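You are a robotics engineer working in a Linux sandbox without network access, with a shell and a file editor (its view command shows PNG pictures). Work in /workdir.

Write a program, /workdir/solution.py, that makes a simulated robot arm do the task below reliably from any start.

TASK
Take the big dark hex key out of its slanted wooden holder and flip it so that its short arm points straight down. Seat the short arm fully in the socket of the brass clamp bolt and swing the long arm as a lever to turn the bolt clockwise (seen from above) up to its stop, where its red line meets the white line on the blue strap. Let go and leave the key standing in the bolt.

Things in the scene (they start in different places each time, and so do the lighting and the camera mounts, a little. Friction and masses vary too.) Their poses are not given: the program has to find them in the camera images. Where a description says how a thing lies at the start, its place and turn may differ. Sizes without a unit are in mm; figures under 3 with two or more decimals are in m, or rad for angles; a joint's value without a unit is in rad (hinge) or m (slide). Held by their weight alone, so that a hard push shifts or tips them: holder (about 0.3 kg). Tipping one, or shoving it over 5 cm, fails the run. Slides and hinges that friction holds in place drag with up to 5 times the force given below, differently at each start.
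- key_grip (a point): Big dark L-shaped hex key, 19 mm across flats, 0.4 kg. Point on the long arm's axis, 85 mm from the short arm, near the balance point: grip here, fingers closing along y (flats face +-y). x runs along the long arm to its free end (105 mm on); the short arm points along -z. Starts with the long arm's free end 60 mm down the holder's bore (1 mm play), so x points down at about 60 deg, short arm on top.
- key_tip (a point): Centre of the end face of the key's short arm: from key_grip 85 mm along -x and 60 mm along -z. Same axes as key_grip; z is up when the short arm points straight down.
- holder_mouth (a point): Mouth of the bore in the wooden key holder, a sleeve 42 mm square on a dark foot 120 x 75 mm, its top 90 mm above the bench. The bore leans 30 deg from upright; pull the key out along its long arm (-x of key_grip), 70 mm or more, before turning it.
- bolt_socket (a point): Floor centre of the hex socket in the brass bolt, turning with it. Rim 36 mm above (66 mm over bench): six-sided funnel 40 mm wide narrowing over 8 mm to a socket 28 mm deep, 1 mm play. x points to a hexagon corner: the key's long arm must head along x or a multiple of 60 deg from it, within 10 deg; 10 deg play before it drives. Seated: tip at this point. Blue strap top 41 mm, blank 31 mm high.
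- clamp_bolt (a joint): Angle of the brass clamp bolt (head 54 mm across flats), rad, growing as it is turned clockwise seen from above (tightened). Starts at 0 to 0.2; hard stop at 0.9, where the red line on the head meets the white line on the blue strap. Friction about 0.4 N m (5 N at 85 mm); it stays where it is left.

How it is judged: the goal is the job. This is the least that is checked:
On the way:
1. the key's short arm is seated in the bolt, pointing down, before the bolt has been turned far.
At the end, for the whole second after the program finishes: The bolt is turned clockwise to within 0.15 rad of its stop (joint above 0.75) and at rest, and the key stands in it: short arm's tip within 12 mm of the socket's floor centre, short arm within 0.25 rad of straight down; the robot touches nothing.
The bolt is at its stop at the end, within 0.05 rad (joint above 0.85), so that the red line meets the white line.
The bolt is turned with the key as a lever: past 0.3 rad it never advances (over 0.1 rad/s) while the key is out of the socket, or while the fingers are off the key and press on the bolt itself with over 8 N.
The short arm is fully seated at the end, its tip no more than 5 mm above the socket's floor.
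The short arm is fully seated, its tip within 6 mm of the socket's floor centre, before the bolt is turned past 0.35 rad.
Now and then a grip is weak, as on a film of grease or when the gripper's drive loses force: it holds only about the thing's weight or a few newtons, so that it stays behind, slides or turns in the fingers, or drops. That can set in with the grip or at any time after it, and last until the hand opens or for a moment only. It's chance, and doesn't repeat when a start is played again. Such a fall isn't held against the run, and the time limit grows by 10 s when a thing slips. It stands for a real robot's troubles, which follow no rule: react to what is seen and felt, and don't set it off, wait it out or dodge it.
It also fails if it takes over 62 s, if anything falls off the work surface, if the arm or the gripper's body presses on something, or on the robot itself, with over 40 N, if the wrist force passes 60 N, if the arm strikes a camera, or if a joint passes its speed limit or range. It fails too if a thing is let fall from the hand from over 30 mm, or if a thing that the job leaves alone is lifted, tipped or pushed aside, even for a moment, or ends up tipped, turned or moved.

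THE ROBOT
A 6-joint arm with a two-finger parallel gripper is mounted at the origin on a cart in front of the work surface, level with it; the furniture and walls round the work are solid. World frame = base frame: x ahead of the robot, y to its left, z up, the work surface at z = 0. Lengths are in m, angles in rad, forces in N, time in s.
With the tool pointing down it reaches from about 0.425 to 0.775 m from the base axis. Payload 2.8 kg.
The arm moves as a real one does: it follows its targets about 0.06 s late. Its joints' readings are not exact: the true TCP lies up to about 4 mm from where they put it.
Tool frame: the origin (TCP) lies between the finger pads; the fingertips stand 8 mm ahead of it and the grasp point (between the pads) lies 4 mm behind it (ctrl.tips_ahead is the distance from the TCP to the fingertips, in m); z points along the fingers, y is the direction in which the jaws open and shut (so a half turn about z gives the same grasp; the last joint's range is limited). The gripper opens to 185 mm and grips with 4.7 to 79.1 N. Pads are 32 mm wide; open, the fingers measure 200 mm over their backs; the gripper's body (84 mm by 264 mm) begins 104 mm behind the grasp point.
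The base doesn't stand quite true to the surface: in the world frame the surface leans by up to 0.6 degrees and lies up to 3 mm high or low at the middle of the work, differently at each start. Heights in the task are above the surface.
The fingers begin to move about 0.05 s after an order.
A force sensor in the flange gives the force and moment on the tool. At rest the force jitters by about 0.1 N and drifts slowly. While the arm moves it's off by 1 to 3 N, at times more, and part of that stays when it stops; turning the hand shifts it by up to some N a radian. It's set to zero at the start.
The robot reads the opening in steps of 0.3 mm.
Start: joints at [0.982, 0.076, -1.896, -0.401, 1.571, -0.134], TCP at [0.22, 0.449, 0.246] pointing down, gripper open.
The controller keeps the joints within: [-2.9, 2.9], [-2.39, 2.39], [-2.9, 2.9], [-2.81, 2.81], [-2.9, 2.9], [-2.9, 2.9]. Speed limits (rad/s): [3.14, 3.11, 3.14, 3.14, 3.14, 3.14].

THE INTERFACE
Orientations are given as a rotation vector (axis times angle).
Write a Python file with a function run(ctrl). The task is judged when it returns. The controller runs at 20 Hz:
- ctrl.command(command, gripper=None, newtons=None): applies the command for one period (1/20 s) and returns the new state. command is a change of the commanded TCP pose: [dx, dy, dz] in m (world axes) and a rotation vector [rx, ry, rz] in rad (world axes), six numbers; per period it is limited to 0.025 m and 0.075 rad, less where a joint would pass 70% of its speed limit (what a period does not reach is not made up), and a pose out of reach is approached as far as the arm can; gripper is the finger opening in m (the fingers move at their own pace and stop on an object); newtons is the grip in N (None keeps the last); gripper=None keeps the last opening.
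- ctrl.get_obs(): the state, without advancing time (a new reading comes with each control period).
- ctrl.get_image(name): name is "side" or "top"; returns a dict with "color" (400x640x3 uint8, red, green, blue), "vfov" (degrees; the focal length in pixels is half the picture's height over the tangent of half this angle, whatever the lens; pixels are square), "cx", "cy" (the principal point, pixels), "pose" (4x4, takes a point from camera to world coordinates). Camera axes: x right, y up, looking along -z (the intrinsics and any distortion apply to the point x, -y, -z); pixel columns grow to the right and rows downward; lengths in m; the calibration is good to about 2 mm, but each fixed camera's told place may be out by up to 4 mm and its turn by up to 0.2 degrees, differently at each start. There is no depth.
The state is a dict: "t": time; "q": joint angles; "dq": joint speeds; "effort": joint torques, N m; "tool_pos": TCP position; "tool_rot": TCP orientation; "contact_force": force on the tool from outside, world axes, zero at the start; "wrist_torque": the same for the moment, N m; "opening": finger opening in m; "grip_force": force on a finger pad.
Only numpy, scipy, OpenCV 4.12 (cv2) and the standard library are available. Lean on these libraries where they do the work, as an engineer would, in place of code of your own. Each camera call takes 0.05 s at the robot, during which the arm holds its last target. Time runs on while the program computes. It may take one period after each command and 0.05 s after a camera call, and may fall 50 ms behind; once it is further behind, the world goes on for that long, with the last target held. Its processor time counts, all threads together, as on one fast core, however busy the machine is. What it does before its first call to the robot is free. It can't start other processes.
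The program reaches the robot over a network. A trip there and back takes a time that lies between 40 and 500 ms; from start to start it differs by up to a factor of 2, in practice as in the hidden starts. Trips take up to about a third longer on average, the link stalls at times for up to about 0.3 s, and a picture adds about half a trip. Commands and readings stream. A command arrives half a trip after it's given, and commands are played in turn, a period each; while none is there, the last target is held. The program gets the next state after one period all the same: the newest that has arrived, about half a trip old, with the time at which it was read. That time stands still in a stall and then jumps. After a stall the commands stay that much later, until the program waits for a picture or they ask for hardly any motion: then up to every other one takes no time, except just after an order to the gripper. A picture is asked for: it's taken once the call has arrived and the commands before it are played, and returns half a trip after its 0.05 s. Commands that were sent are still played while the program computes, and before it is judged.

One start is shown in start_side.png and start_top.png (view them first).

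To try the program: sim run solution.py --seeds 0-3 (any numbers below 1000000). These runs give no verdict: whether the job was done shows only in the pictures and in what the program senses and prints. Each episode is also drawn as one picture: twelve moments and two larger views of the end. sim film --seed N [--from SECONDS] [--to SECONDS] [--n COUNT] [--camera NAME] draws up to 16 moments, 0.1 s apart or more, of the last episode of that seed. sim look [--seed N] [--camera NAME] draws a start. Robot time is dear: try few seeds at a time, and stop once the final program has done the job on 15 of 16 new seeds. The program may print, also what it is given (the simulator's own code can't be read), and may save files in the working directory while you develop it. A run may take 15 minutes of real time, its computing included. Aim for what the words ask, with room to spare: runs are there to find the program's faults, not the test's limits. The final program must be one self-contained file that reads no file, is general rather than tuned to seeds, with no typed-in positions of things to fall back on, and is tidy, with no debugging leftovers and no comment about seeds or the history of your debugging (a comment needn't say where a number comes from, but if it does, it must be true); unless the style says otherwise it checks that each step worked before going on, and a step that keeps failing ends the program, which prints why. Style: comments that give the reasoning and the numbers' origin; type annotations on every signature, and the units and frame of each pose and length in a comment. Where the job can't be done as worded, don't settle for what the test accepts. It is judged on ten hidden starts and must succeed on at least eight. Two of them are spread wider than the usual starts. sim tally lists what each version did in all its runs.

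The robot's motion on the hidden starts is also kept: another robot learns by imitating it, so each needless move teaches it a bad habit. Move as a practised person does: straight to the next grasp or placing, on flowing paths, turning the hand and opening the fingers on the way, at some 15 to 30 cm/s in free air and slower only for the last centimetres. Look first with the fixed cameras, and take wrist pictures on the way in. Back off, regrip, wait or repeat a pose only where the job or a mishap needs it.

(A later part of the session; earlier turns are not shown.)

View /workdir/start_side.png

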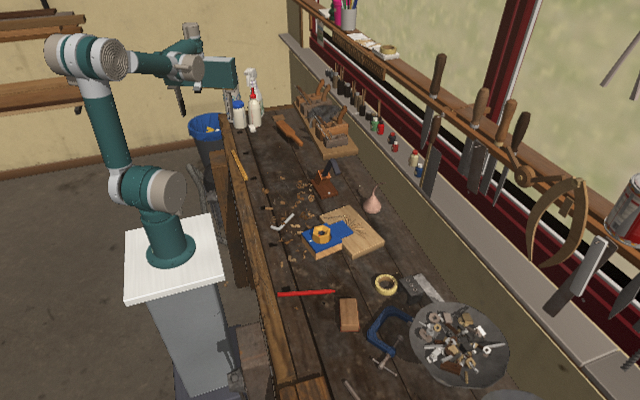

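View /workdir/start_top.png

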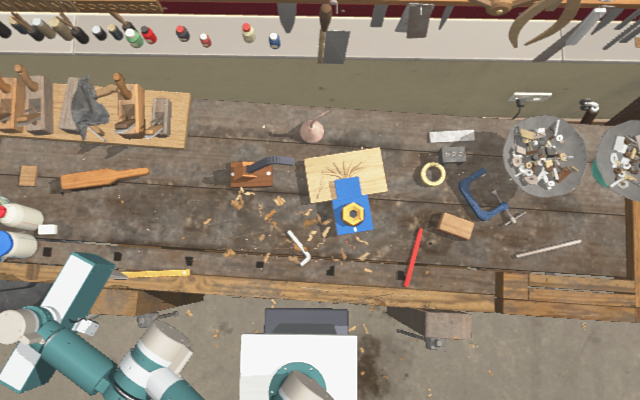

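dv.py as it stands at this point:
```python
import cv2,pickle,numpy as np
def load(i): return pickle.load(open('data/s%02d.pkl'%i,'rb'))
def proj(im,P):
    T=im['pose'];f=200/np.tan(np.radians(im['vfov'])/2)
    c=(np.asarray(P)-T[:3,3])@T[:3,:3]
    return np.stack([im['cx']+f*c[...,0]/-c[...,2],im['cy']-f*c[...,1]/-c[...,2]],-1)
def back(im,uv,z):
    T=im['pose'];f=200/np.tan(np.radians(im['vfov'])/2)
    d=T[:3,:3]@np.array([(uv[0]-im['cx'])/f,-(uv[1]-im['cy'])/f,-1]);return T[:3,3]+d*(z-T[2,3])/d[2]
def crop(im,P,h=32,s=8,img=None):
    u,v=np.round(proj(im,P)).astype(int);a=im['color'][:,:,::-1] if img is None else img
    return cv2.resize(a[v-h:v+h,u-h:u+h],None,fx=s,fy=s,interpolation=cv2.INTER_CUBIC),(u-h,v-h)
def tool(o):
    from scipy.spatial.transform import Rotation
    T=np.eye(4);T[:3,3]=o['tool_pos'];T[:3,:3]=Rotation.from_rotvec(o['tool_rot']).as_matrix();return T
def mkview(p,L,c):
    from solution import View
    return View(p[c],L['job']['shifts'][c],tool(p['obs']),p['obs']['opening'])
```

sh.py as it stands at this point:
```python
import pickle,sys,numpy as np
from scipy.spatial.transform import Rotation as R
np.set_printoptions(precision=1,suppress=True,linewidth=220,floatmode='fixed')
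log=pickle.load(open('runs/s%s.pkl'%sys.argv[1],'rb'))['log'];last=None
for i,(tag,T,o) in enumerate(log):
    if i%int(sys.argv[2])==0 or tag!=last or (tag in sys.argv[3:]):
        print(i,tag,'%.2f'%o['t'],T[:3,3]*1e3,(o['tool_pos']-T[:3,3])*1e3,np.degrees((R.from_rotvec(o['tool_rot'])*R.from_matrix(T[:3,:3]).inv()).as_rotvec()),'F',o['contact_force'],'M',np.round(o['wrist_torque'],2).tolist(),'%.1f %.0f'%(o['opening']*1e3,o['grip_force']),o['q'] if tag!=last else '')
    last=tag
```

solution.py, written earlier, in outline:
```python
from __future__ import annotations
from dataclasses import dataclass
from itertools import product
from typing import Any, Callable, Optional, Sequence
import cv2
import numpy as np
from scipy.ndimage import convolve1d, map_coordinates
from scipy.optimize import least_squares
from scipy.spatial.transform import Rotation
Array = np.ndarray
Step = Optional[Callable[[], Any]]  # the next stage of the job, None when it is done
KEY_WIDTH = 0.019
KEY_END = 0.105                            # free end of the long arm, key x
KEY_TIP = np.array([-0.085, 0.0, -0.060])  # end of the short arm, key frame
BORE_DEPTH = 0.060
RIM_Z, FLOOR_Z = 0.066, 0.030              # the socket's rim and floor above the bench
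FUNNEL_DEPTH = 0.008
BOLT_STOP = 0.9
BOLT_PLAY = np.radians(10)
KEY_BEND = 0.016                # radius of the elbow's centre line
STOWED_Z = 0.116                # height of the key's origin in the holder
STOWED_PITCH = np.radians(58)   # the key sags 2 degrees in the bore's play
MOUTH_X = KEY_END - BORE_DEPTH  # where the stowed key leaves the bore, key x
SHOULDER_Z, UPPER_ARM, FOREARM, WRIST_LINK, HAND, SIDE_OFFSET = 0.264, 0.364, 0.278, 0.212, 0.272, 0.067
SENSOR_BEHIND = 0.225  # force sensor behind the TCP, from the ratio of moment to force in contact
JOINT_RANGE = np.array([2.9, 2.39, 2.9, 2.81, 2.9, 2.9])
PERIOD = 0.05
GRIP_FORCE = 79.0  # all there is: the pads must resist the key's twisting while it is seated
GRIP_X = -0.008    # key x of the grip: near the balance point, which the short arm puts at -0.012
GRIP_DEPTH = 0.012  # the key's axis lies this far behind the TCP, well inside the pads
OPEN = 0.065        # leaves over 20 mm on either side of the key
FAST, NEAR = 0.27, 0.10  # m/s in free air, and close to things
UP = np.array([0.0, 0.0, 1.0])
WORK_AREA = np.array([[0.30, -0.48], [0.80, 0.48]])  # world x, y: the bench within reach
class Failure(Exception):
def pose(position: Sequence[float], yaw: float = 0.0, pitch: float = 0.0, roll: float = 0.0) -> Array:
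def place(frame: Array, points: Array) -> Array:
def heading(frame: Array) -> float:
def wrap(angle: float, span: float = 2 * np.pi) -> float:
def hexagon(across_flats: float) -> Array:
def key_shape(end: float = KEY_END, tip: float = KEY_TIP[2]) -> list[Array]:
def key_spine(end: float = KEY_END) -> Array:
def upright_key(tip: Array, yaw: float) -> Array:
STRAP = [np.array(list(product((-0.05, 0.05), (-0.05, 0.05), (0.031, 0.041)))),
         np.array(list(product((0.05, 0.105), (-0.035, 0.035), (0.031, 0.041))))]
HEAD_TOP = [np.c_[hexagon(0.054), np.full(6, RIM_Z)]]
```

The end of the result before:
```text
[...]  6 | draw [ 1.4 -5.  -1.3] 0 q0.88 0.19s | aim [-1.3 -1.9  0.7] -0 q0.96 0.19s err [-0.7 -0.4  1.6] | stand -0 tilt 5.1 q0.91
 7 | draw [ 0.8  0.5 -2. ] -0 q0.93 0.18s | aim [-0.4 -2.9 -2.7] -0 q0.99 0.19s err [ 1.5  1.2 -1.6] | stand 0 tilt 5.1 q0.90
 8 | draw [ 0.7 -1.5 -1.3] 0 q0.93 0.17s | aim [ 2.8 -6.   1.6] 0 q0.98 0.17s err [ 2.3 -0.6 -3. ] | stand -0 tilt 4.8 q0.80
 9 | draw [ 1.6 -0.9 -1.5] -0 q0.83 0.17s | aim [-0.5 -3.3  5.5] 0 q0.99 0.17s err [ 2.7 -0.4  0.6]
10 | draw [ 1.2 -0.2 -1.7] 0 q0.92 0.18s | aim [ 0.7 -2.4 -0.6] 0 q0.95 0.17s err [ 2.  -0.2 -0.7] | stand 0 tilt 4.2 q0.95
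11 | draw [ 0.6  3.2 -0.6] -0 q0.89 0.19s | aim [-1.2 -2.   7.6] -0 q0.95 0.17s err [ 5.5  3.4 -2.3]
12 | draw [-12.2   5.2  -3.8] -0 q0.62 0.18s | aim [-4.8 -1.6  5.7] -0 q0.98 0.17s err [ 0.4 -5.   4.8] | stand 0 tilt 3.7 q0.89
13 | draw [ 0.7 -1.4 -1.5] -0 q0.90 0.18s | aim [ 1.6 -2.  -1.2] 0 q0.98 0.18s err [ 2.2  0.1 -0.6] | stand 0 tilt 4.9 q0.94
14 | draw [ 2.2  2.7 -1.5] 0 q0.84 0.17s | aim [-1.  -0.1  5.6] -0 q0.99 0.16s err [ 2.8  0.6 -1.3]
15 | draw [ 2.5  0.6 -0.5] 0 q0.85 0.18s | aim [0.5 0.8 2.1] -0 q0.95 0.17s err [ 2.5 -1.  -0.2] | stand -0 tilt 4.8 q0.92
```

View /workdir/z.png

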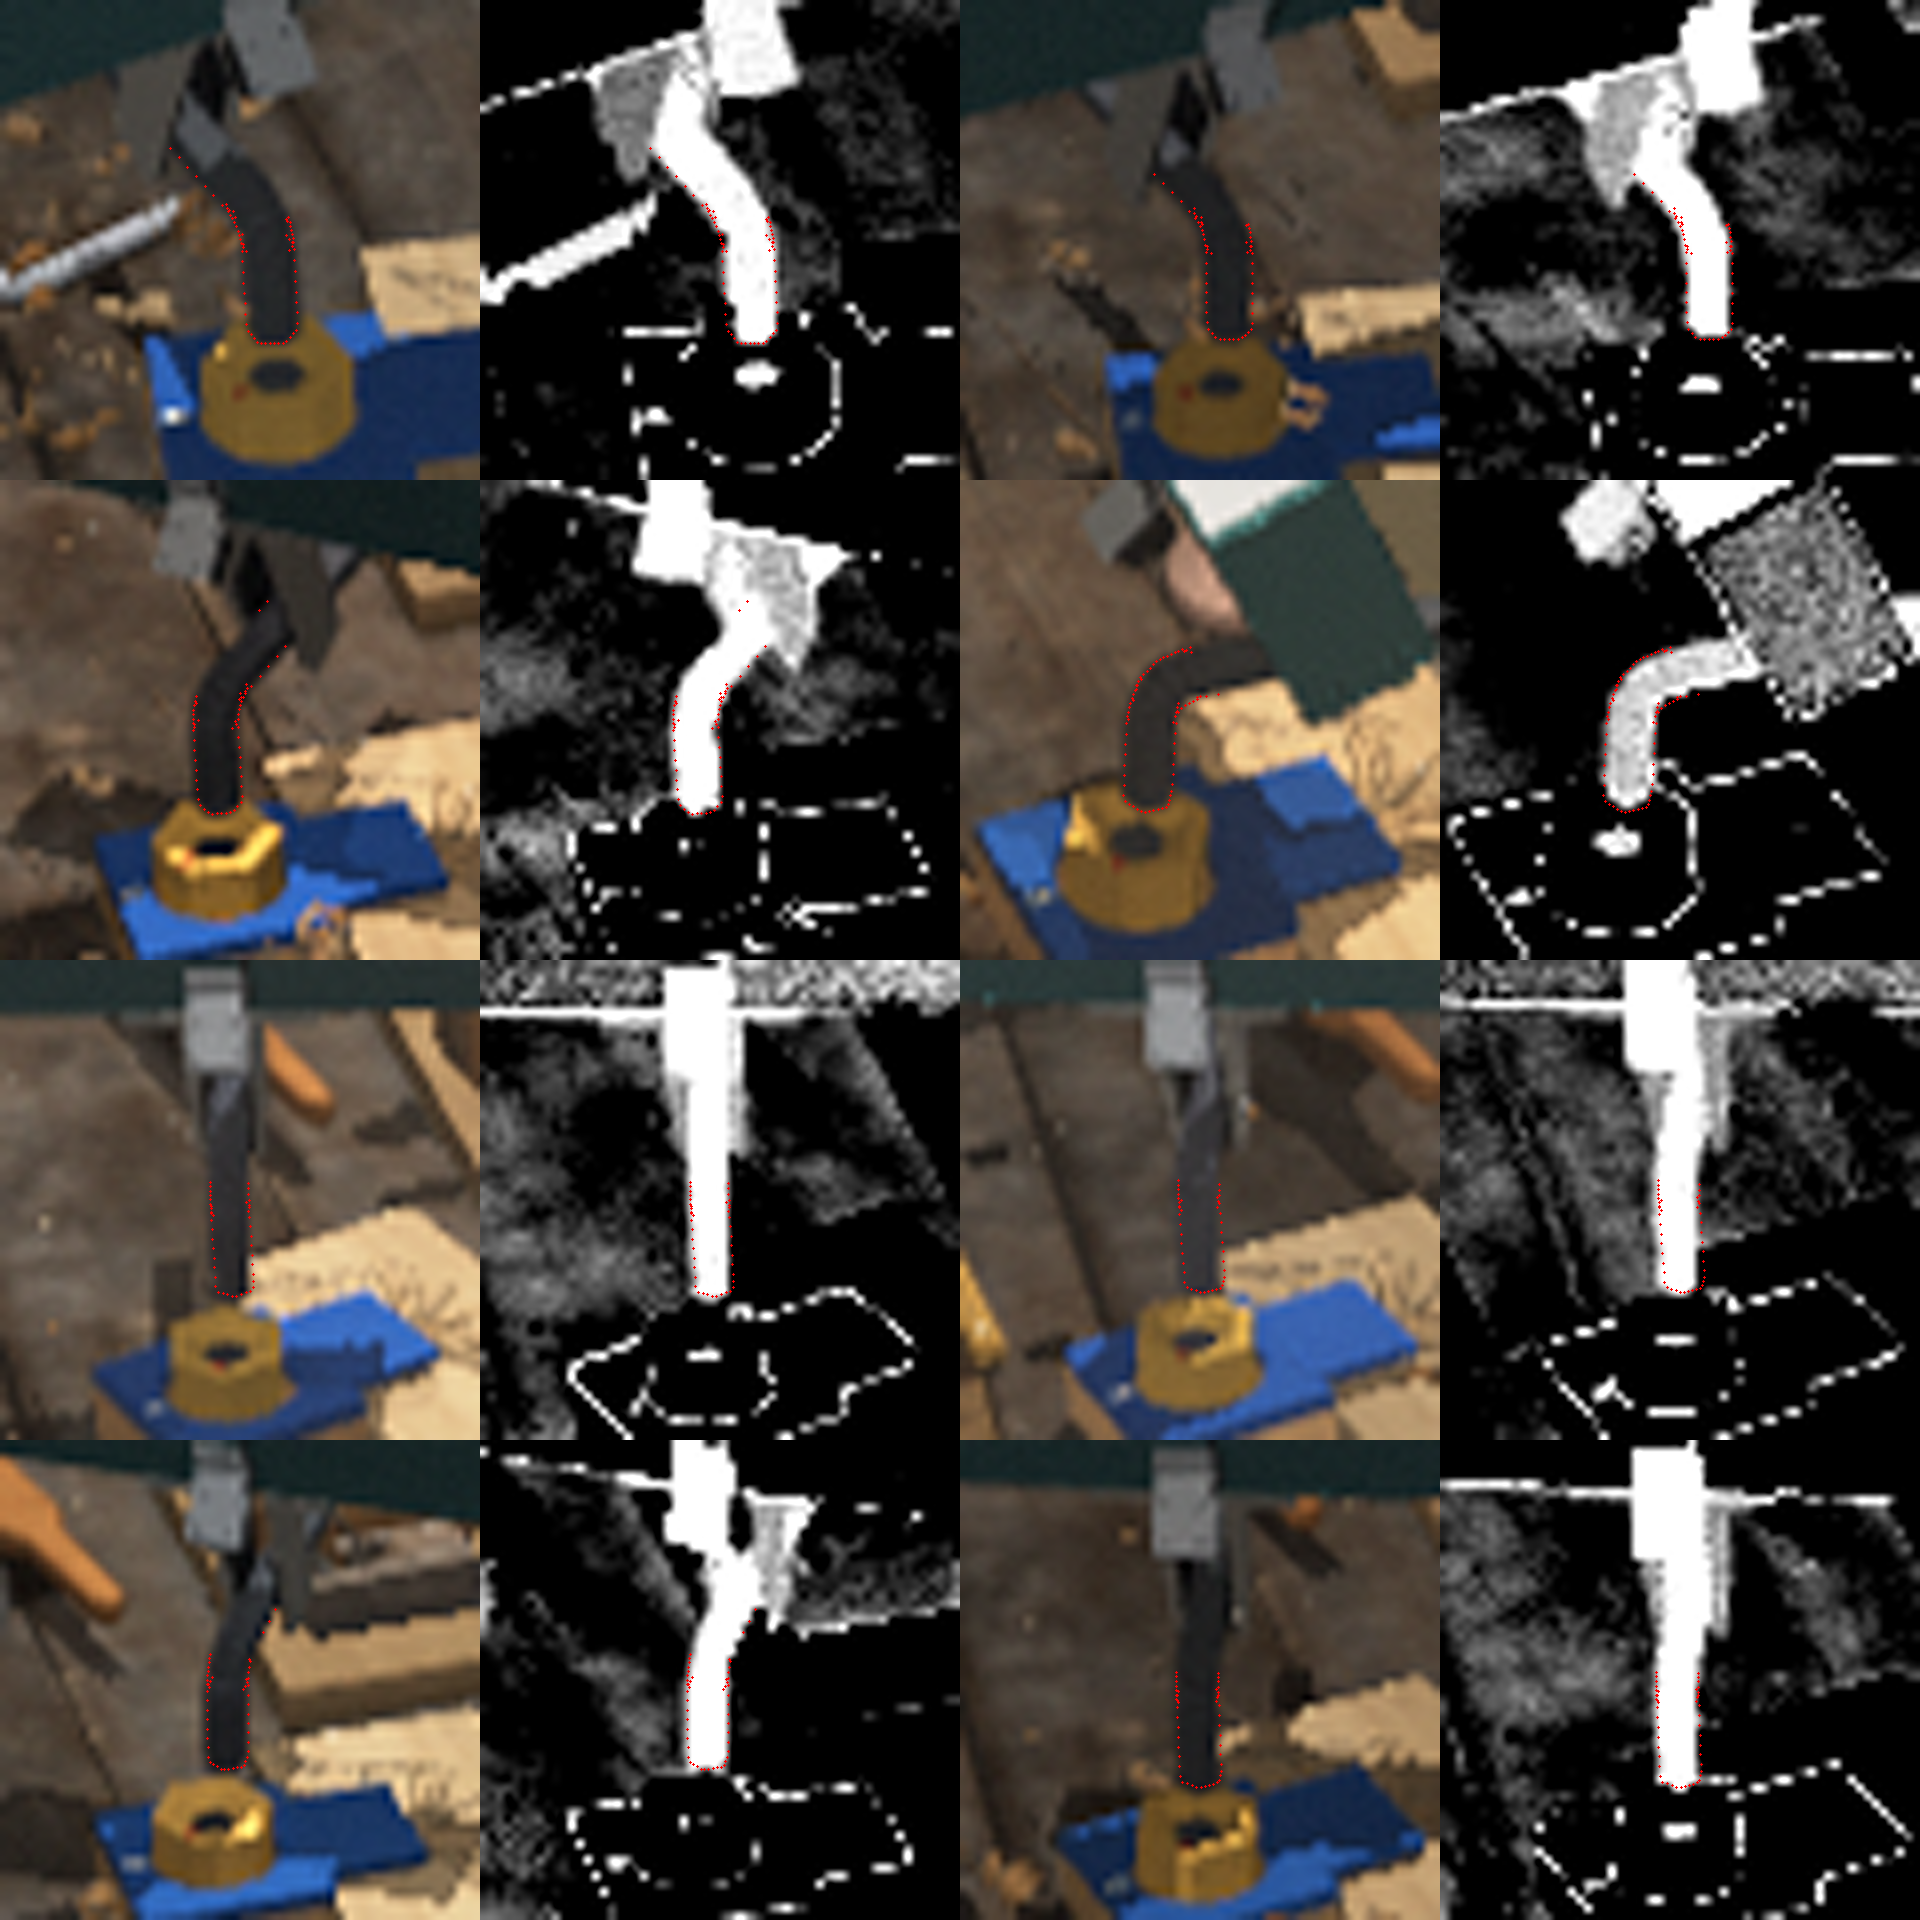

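```bash
cd /workdir; cat > c5.py <<'E'
from solution import *; from dv import *
np.set_printoptions(precision=1,suppress=True,linewidth=200);tiles=[]
for s in range(16):
    L=pickle.load(open('runs/s%d.pkl'%s,'rb'));J=L['job'];out='%2d'%s
    for p in L['pics'][1:]:
        V=[mkview(p,L,c) for c in('top','side')];T=tool(p['obs'])
        if p['tag'] in('draw','aim'):
            e=T@np.linalg.inv(J['grasp']);k,q=fit_key(V,key_shape(),lambda p:e@pose(p[:3],pitch=p[3]),4);d=J['grasp']@np.linalg.inv(T)@k
            out+=' | %s %s %.1f q%.2f'%(p['tag'],d[:3,3]*1e3,np.degrees(np.arctan2(d[0,2],d[2,2])),q)
            if p['tag']=='aim':
                o=[o for t,_,o in L['log'] if t=='seat'][-1];out+=' err %s'%((place(tool(o)@np.linalg.inv(T)@k,KEY_TIP)-J['floor'])*1e3)
            if s in(5,12,9,11):
                v=V[0];k=find_held_key(V,e)[0];P=place(k,[.07,0,0] if p['tag']=='aim' else [-.07,0,-.02])
                for img in(None,cv2.merge([(v.key*255).astype('uint8')]*3)):
                    a,o=crop(p['top'],P,30,8,img)
                    for uv in v.project(place(k,v.outline(key_shape(),k)[0])): cv2.circle(a,tuple(np.round((uv-o+.5)*8-.5).astype(int).tolist()),1,(0,0,255),-1)
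                    tiles.append(a)
    print(out,J['shifts']['side']*1e3)
cv2.imwrite('z.png',cv2.vconcat([cv2.hconcat(tiles[i:i+4]) for i in range(0,len(tiles),4)]))
E
python3 c5.py; python3 sh.py 12 2 | grep draw | tail -24
```

View /workdir/z.png

```text
 0 | draw [-0.1 -3.7 -1.2] -0.8 q0.92 | aim [-3.7 -0.6 -0.3] 1.5 q0.92 err [ 0.6 -1.8  1.1] [ 2.3 -2.8  0. ]
 1 | draw [ 0.2  0.6 -1.4] -0.0 q0.93 | aim [-1.8 -1.2  3.7] -3.2 q0.96 err [ 0.   1.4 -1.3] [-2.6  5.5  0. ]
 2 | draw [ 1.5 -4.8 -1.5] -0.3 q0.89 | aim [-1.2 -5.9  0.2] 0.5 q0.95 err [-0.4  0.2 -0.4] [ 0.6 -7.8  0. ]
 3 | draw [ 2.3  0.5 -1.2] -0.5 q0.89 | aim [-4.6  0.2 11.6] -5.4 q0.95 err [ 0.6  2.8 -2. ] [-0.4  2.1  0. ]
 4 | draw [ 0.9  0.7 -1. ] -0.4 q0.91 | aim [-1.6  2.6  0. ] -2.9 q0.88 err [ 1.6  2.2 -3. ] [-2.2 -1.4  0. ]
 5 | draw [-2.1  2.1  1.6] -1.6 q0.78 | aim [-4.6 -3.   4.4] 0.1 q0.97 err [ 1.5 -3.9  2.9] [ 0.  -4.7  0. ]
 6 | draw [ 1.5 -5.  -1.3] -0.1 q0.89 | aim [-0.9 -2.1 -3.4] 4.5 q1.00 err [ 0.  -4.4  4.4] [-1.7 -7.1  0. ]
 7 | draw [ 0.3  0.3 -1.1] -0.8 q0.93 | aim [-0.1 -3.1 -3.2] 0.3 q0.99 err [ 1.7  1.2 -1.6] [ 1.6 -4.9  0. ]
 8 | draw [ 0.7 -1.6 -1. ] -0.4 q0.94 | aim [ 3. -6.  2.] 0.5 q0.99 err [ 2.  -0.6 -1.9] [-1.1  2.9  0. ]
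 9 | draw [ 1.6 -0.9 -1.5] 0.0 q0.83 | aim [-9.6 -2.1 17.7] -12.2 q0.98 err [ 3.1  5.1 -3.8] [ 5.3 -2.4  0. ]
10 | draw [ 1.  -0.3 -1.3] -0.4 q0.92 | aim [-1.1 -1.8  3.3] -2.4 q0.93 err [ 1.2  0.5 -0.3] [ 0.4 -6.8  0. ]
11 | draw [ 0.6  3.2 -0.7] 0.2 q0.90 | aim [-8.8 -2.3 19. ] -7.6 q0.93 err [ 6.1  4.3 -1.7] [-2.9 -3.1  0. ]
12 | draw [-11.9   5.2  -4.5] 0.6 q0.59 | aim [-7.8 -1.4  9. ] -3.3 q0.99 err [ 0.6 -4.4  3.3] [ 3.1 -0.3  0. ]
13 | draw [ 0.8 -1.4 -1. ] -0.6 q0.90 | aim [ 3.7 -2.3 -6.4] 4.7 q0.99 err [ 1.2 -2.3  1.4] [ 1.8 -2.9  0. ]
14 | draw [ 2.2  2.7 -1.6] 0.1 q0.83 | aim [-9.   0.7 18.1] -11.8 q1.00 err [ 4.2  6.7 -4.9] [0.5 5.9 0. ]
15 | draw [ 2.5  0.6 -0.4] -0.0 q0.85 | aim [-0.1  1.1  4.5] -2.2 q0.95 err [ 1.9  0.7 -1. ] [0.9 3.7 0. ]
58 draw 3.33 [ 517.9 -216.1  183.6] [-5.7 50.0  7.0] [ 2.2 -0.6 -0.8] F [0.5 0.5 1.1] M [0.69, -0.17, 0.03] 65.1 0 
60 draw 3.43 [ 519.8 -238.9  178.4] [-4.0 44.2  9.0] [ 1.9 -0.5 -0.6] F [-0.3 -0.2  0.4] M [0.73, -0.16, 0.03] 65.1 0 
62 draw 3.53 [ 519.4 -254.1  167.5] [-1.3 33.7 16.2] [ 1.2 -0.2 -0.3] F [-1.1 -0.1  1.3] M [0.7, -0.14, 0.02] 65.1 0 
64 draw 3.63 [ 517.7 -264.3  153.0] [ 3.2 22.2 25.7] [ 0.4 -0.3 -0.1] F [ 0.3 -2.6  2.5] M [0.62, -0.17, 0.06] 65.1 0 
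66 draw 3.73 [ 515.9 -273.0  139.3] [ 5.2 17.8 29.4] [ 0.1 -0.4  0.0] F [-0.3 -1.7  1.5] M [0.69, -0.15, 0.04] 65.1 0 
68 draw 3.83 [ 514.6 -279.9  128.5] [ 4.2 14.8 24.9] [ 0.1 -0.2  0.1] F [-1.7  0.0  0.3] M [0.79, -0.14, 0.03] 65.1 0 
70 draw 3.93 [ 513.5 -285.0  120.4] [ 2.8 11.0 18.0] [ 0.0 -0.0  0.1] F [-1.0  0.8  0.3] M [0.81, -0.15, 0.05] 65.1 0 
72 draw 4.03 [ 512.9 -288.1  115.6] [ 1.9  7.5 12.6] [-0.0  0.0  0.1] F [-0.7  0.7  1.5] M [0.8, -0.14, 0.03] 65.1 0 
74 draw 4.12 [ 512.7 -289.0  114.2] [1.3 3.8 7.2] [-0.0  0.0  0.1] F [-0.6  0.0  0.5] M [0.81, -0.14, 0.03] 65.1 0 
76 draw 4.22 [ 512.7 -289.0  114.2] [0.6 1.3 2.4] [0.0 0.0 0.0] F [-0.7 -0.3  0.4] M [0.83, -0.13, 0.03] 65.1 0 
78 draw 4.33 [ 512.7 -289.0  114.2] [0.5 0.5 1.3] [ 0.1 -0.0  0.0] F [-0.2  0.3  0.6] M [0.81, -0.11, 0.0] 63.5 0 
80 draw 4.43 [ 512.7 -289.0  114.2] [0.7 0.5 1.5] [ 0.1 -0.1  0.0] F [-0.4  0.1  1.0] M [0.79, -0.13, 0.01] 47.6 0 
82 draw 4.53 [ 512.7 -289.0  114.2] [0.7 0.6 1.5] [ 0.1 -0.1  0.0] F [-0.3  0.0  0.9] M [0.79, -0.12, 0.02] 30.7 0 
84 draw 4.62 [ 512.7 -289.0  114.2] [0.8 0.5 1.6] [ 0.1 -0.1  0.1] F [-0.1  0.5  1.6] M [0.93, -0.12, 0.1] 18.7 79 
86 draw 4.72 [ 512.7 -289.1  114.4] [0.8 0.6 1.3] [ 0.1 -0.1  0.1] F [0.1 0.8 2.6] M [0.74, -0.3, 0.16] 18.7 79 
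88 draw 4.83 [ 512.4 -290.9  117.3] [ 1.2  2.4 -1.6] [ 0.1 -0.1  0.1] F [0.6 1.7 2.8] M [0.9, -0.36, 0.18] 18.7 79 
90 draw 4.93 [ 511.4 -295.9  125.4] [ 1.6  6.6 -9.7] [ 0.1 -0.0  0.1] F [1.9 2.0 0.0] M [1.13, -0.6, 0.23] 18.7 79 
92 draw 5.03 [ 510.0 -302.5  136.2] [ -0.8  10.8 -19.1] [0.5 0.5 0.1] F [ 0.2  1.3 -6.6] M [1.62, -0.33, 0.02] 18.7 79 
94 draw 5.12 [ 508.7 -309.3  147.2] [ -1.6  11.5 -20.7] [0.4 0.6 0.0] F [-2.2 -1.3 -5.9] M [1.37, -0.23, -0.0] 18.7 79 
96 draw 5.22 [ 507.3 -316.0  158.3] [  0.3   9.9 -16.6] [ 0.2  0.2 -0.0] F [-2.0  0.3 -4.3] M [1.29, -0.11, 0.02] 18.7 79 
98 draw 5.33 [ 506.0 -322.8  169.3] [  1.2   8.3 -12.8] [ 0.1  0.0 -0.0] F [-1.3 -0.2 -5.1] M [1.37, -0.12, 0.0] 18.7 79 
100 draw 5.42 [ 504.7 -328.9  179.3] [  1.3   8.4 -12.6] [ 0.1 -0.0 -0.0] F [-2.1  0.8 -5.5] M [1.42, -0.1, 0.0] 18.7 79 
102 draw 5.53 [ 504.0 -332.4  185.0] [ 1.0  4.8 -6.5] [ 0.1 -0.1 -0.0] F [-0.1 -0.3 -4.6] M [1.28, -0.24, 0.02] 18.7 79 
104 draw 5.62 [ 503.9 -333.2  186.2] [ 0.8  1.2 -0.2] [ 0.0 -0.2 -0.0] F [-0.5 -0.2 -4.2] M [1.19, -0.25, 0.03] 18.7 79
```

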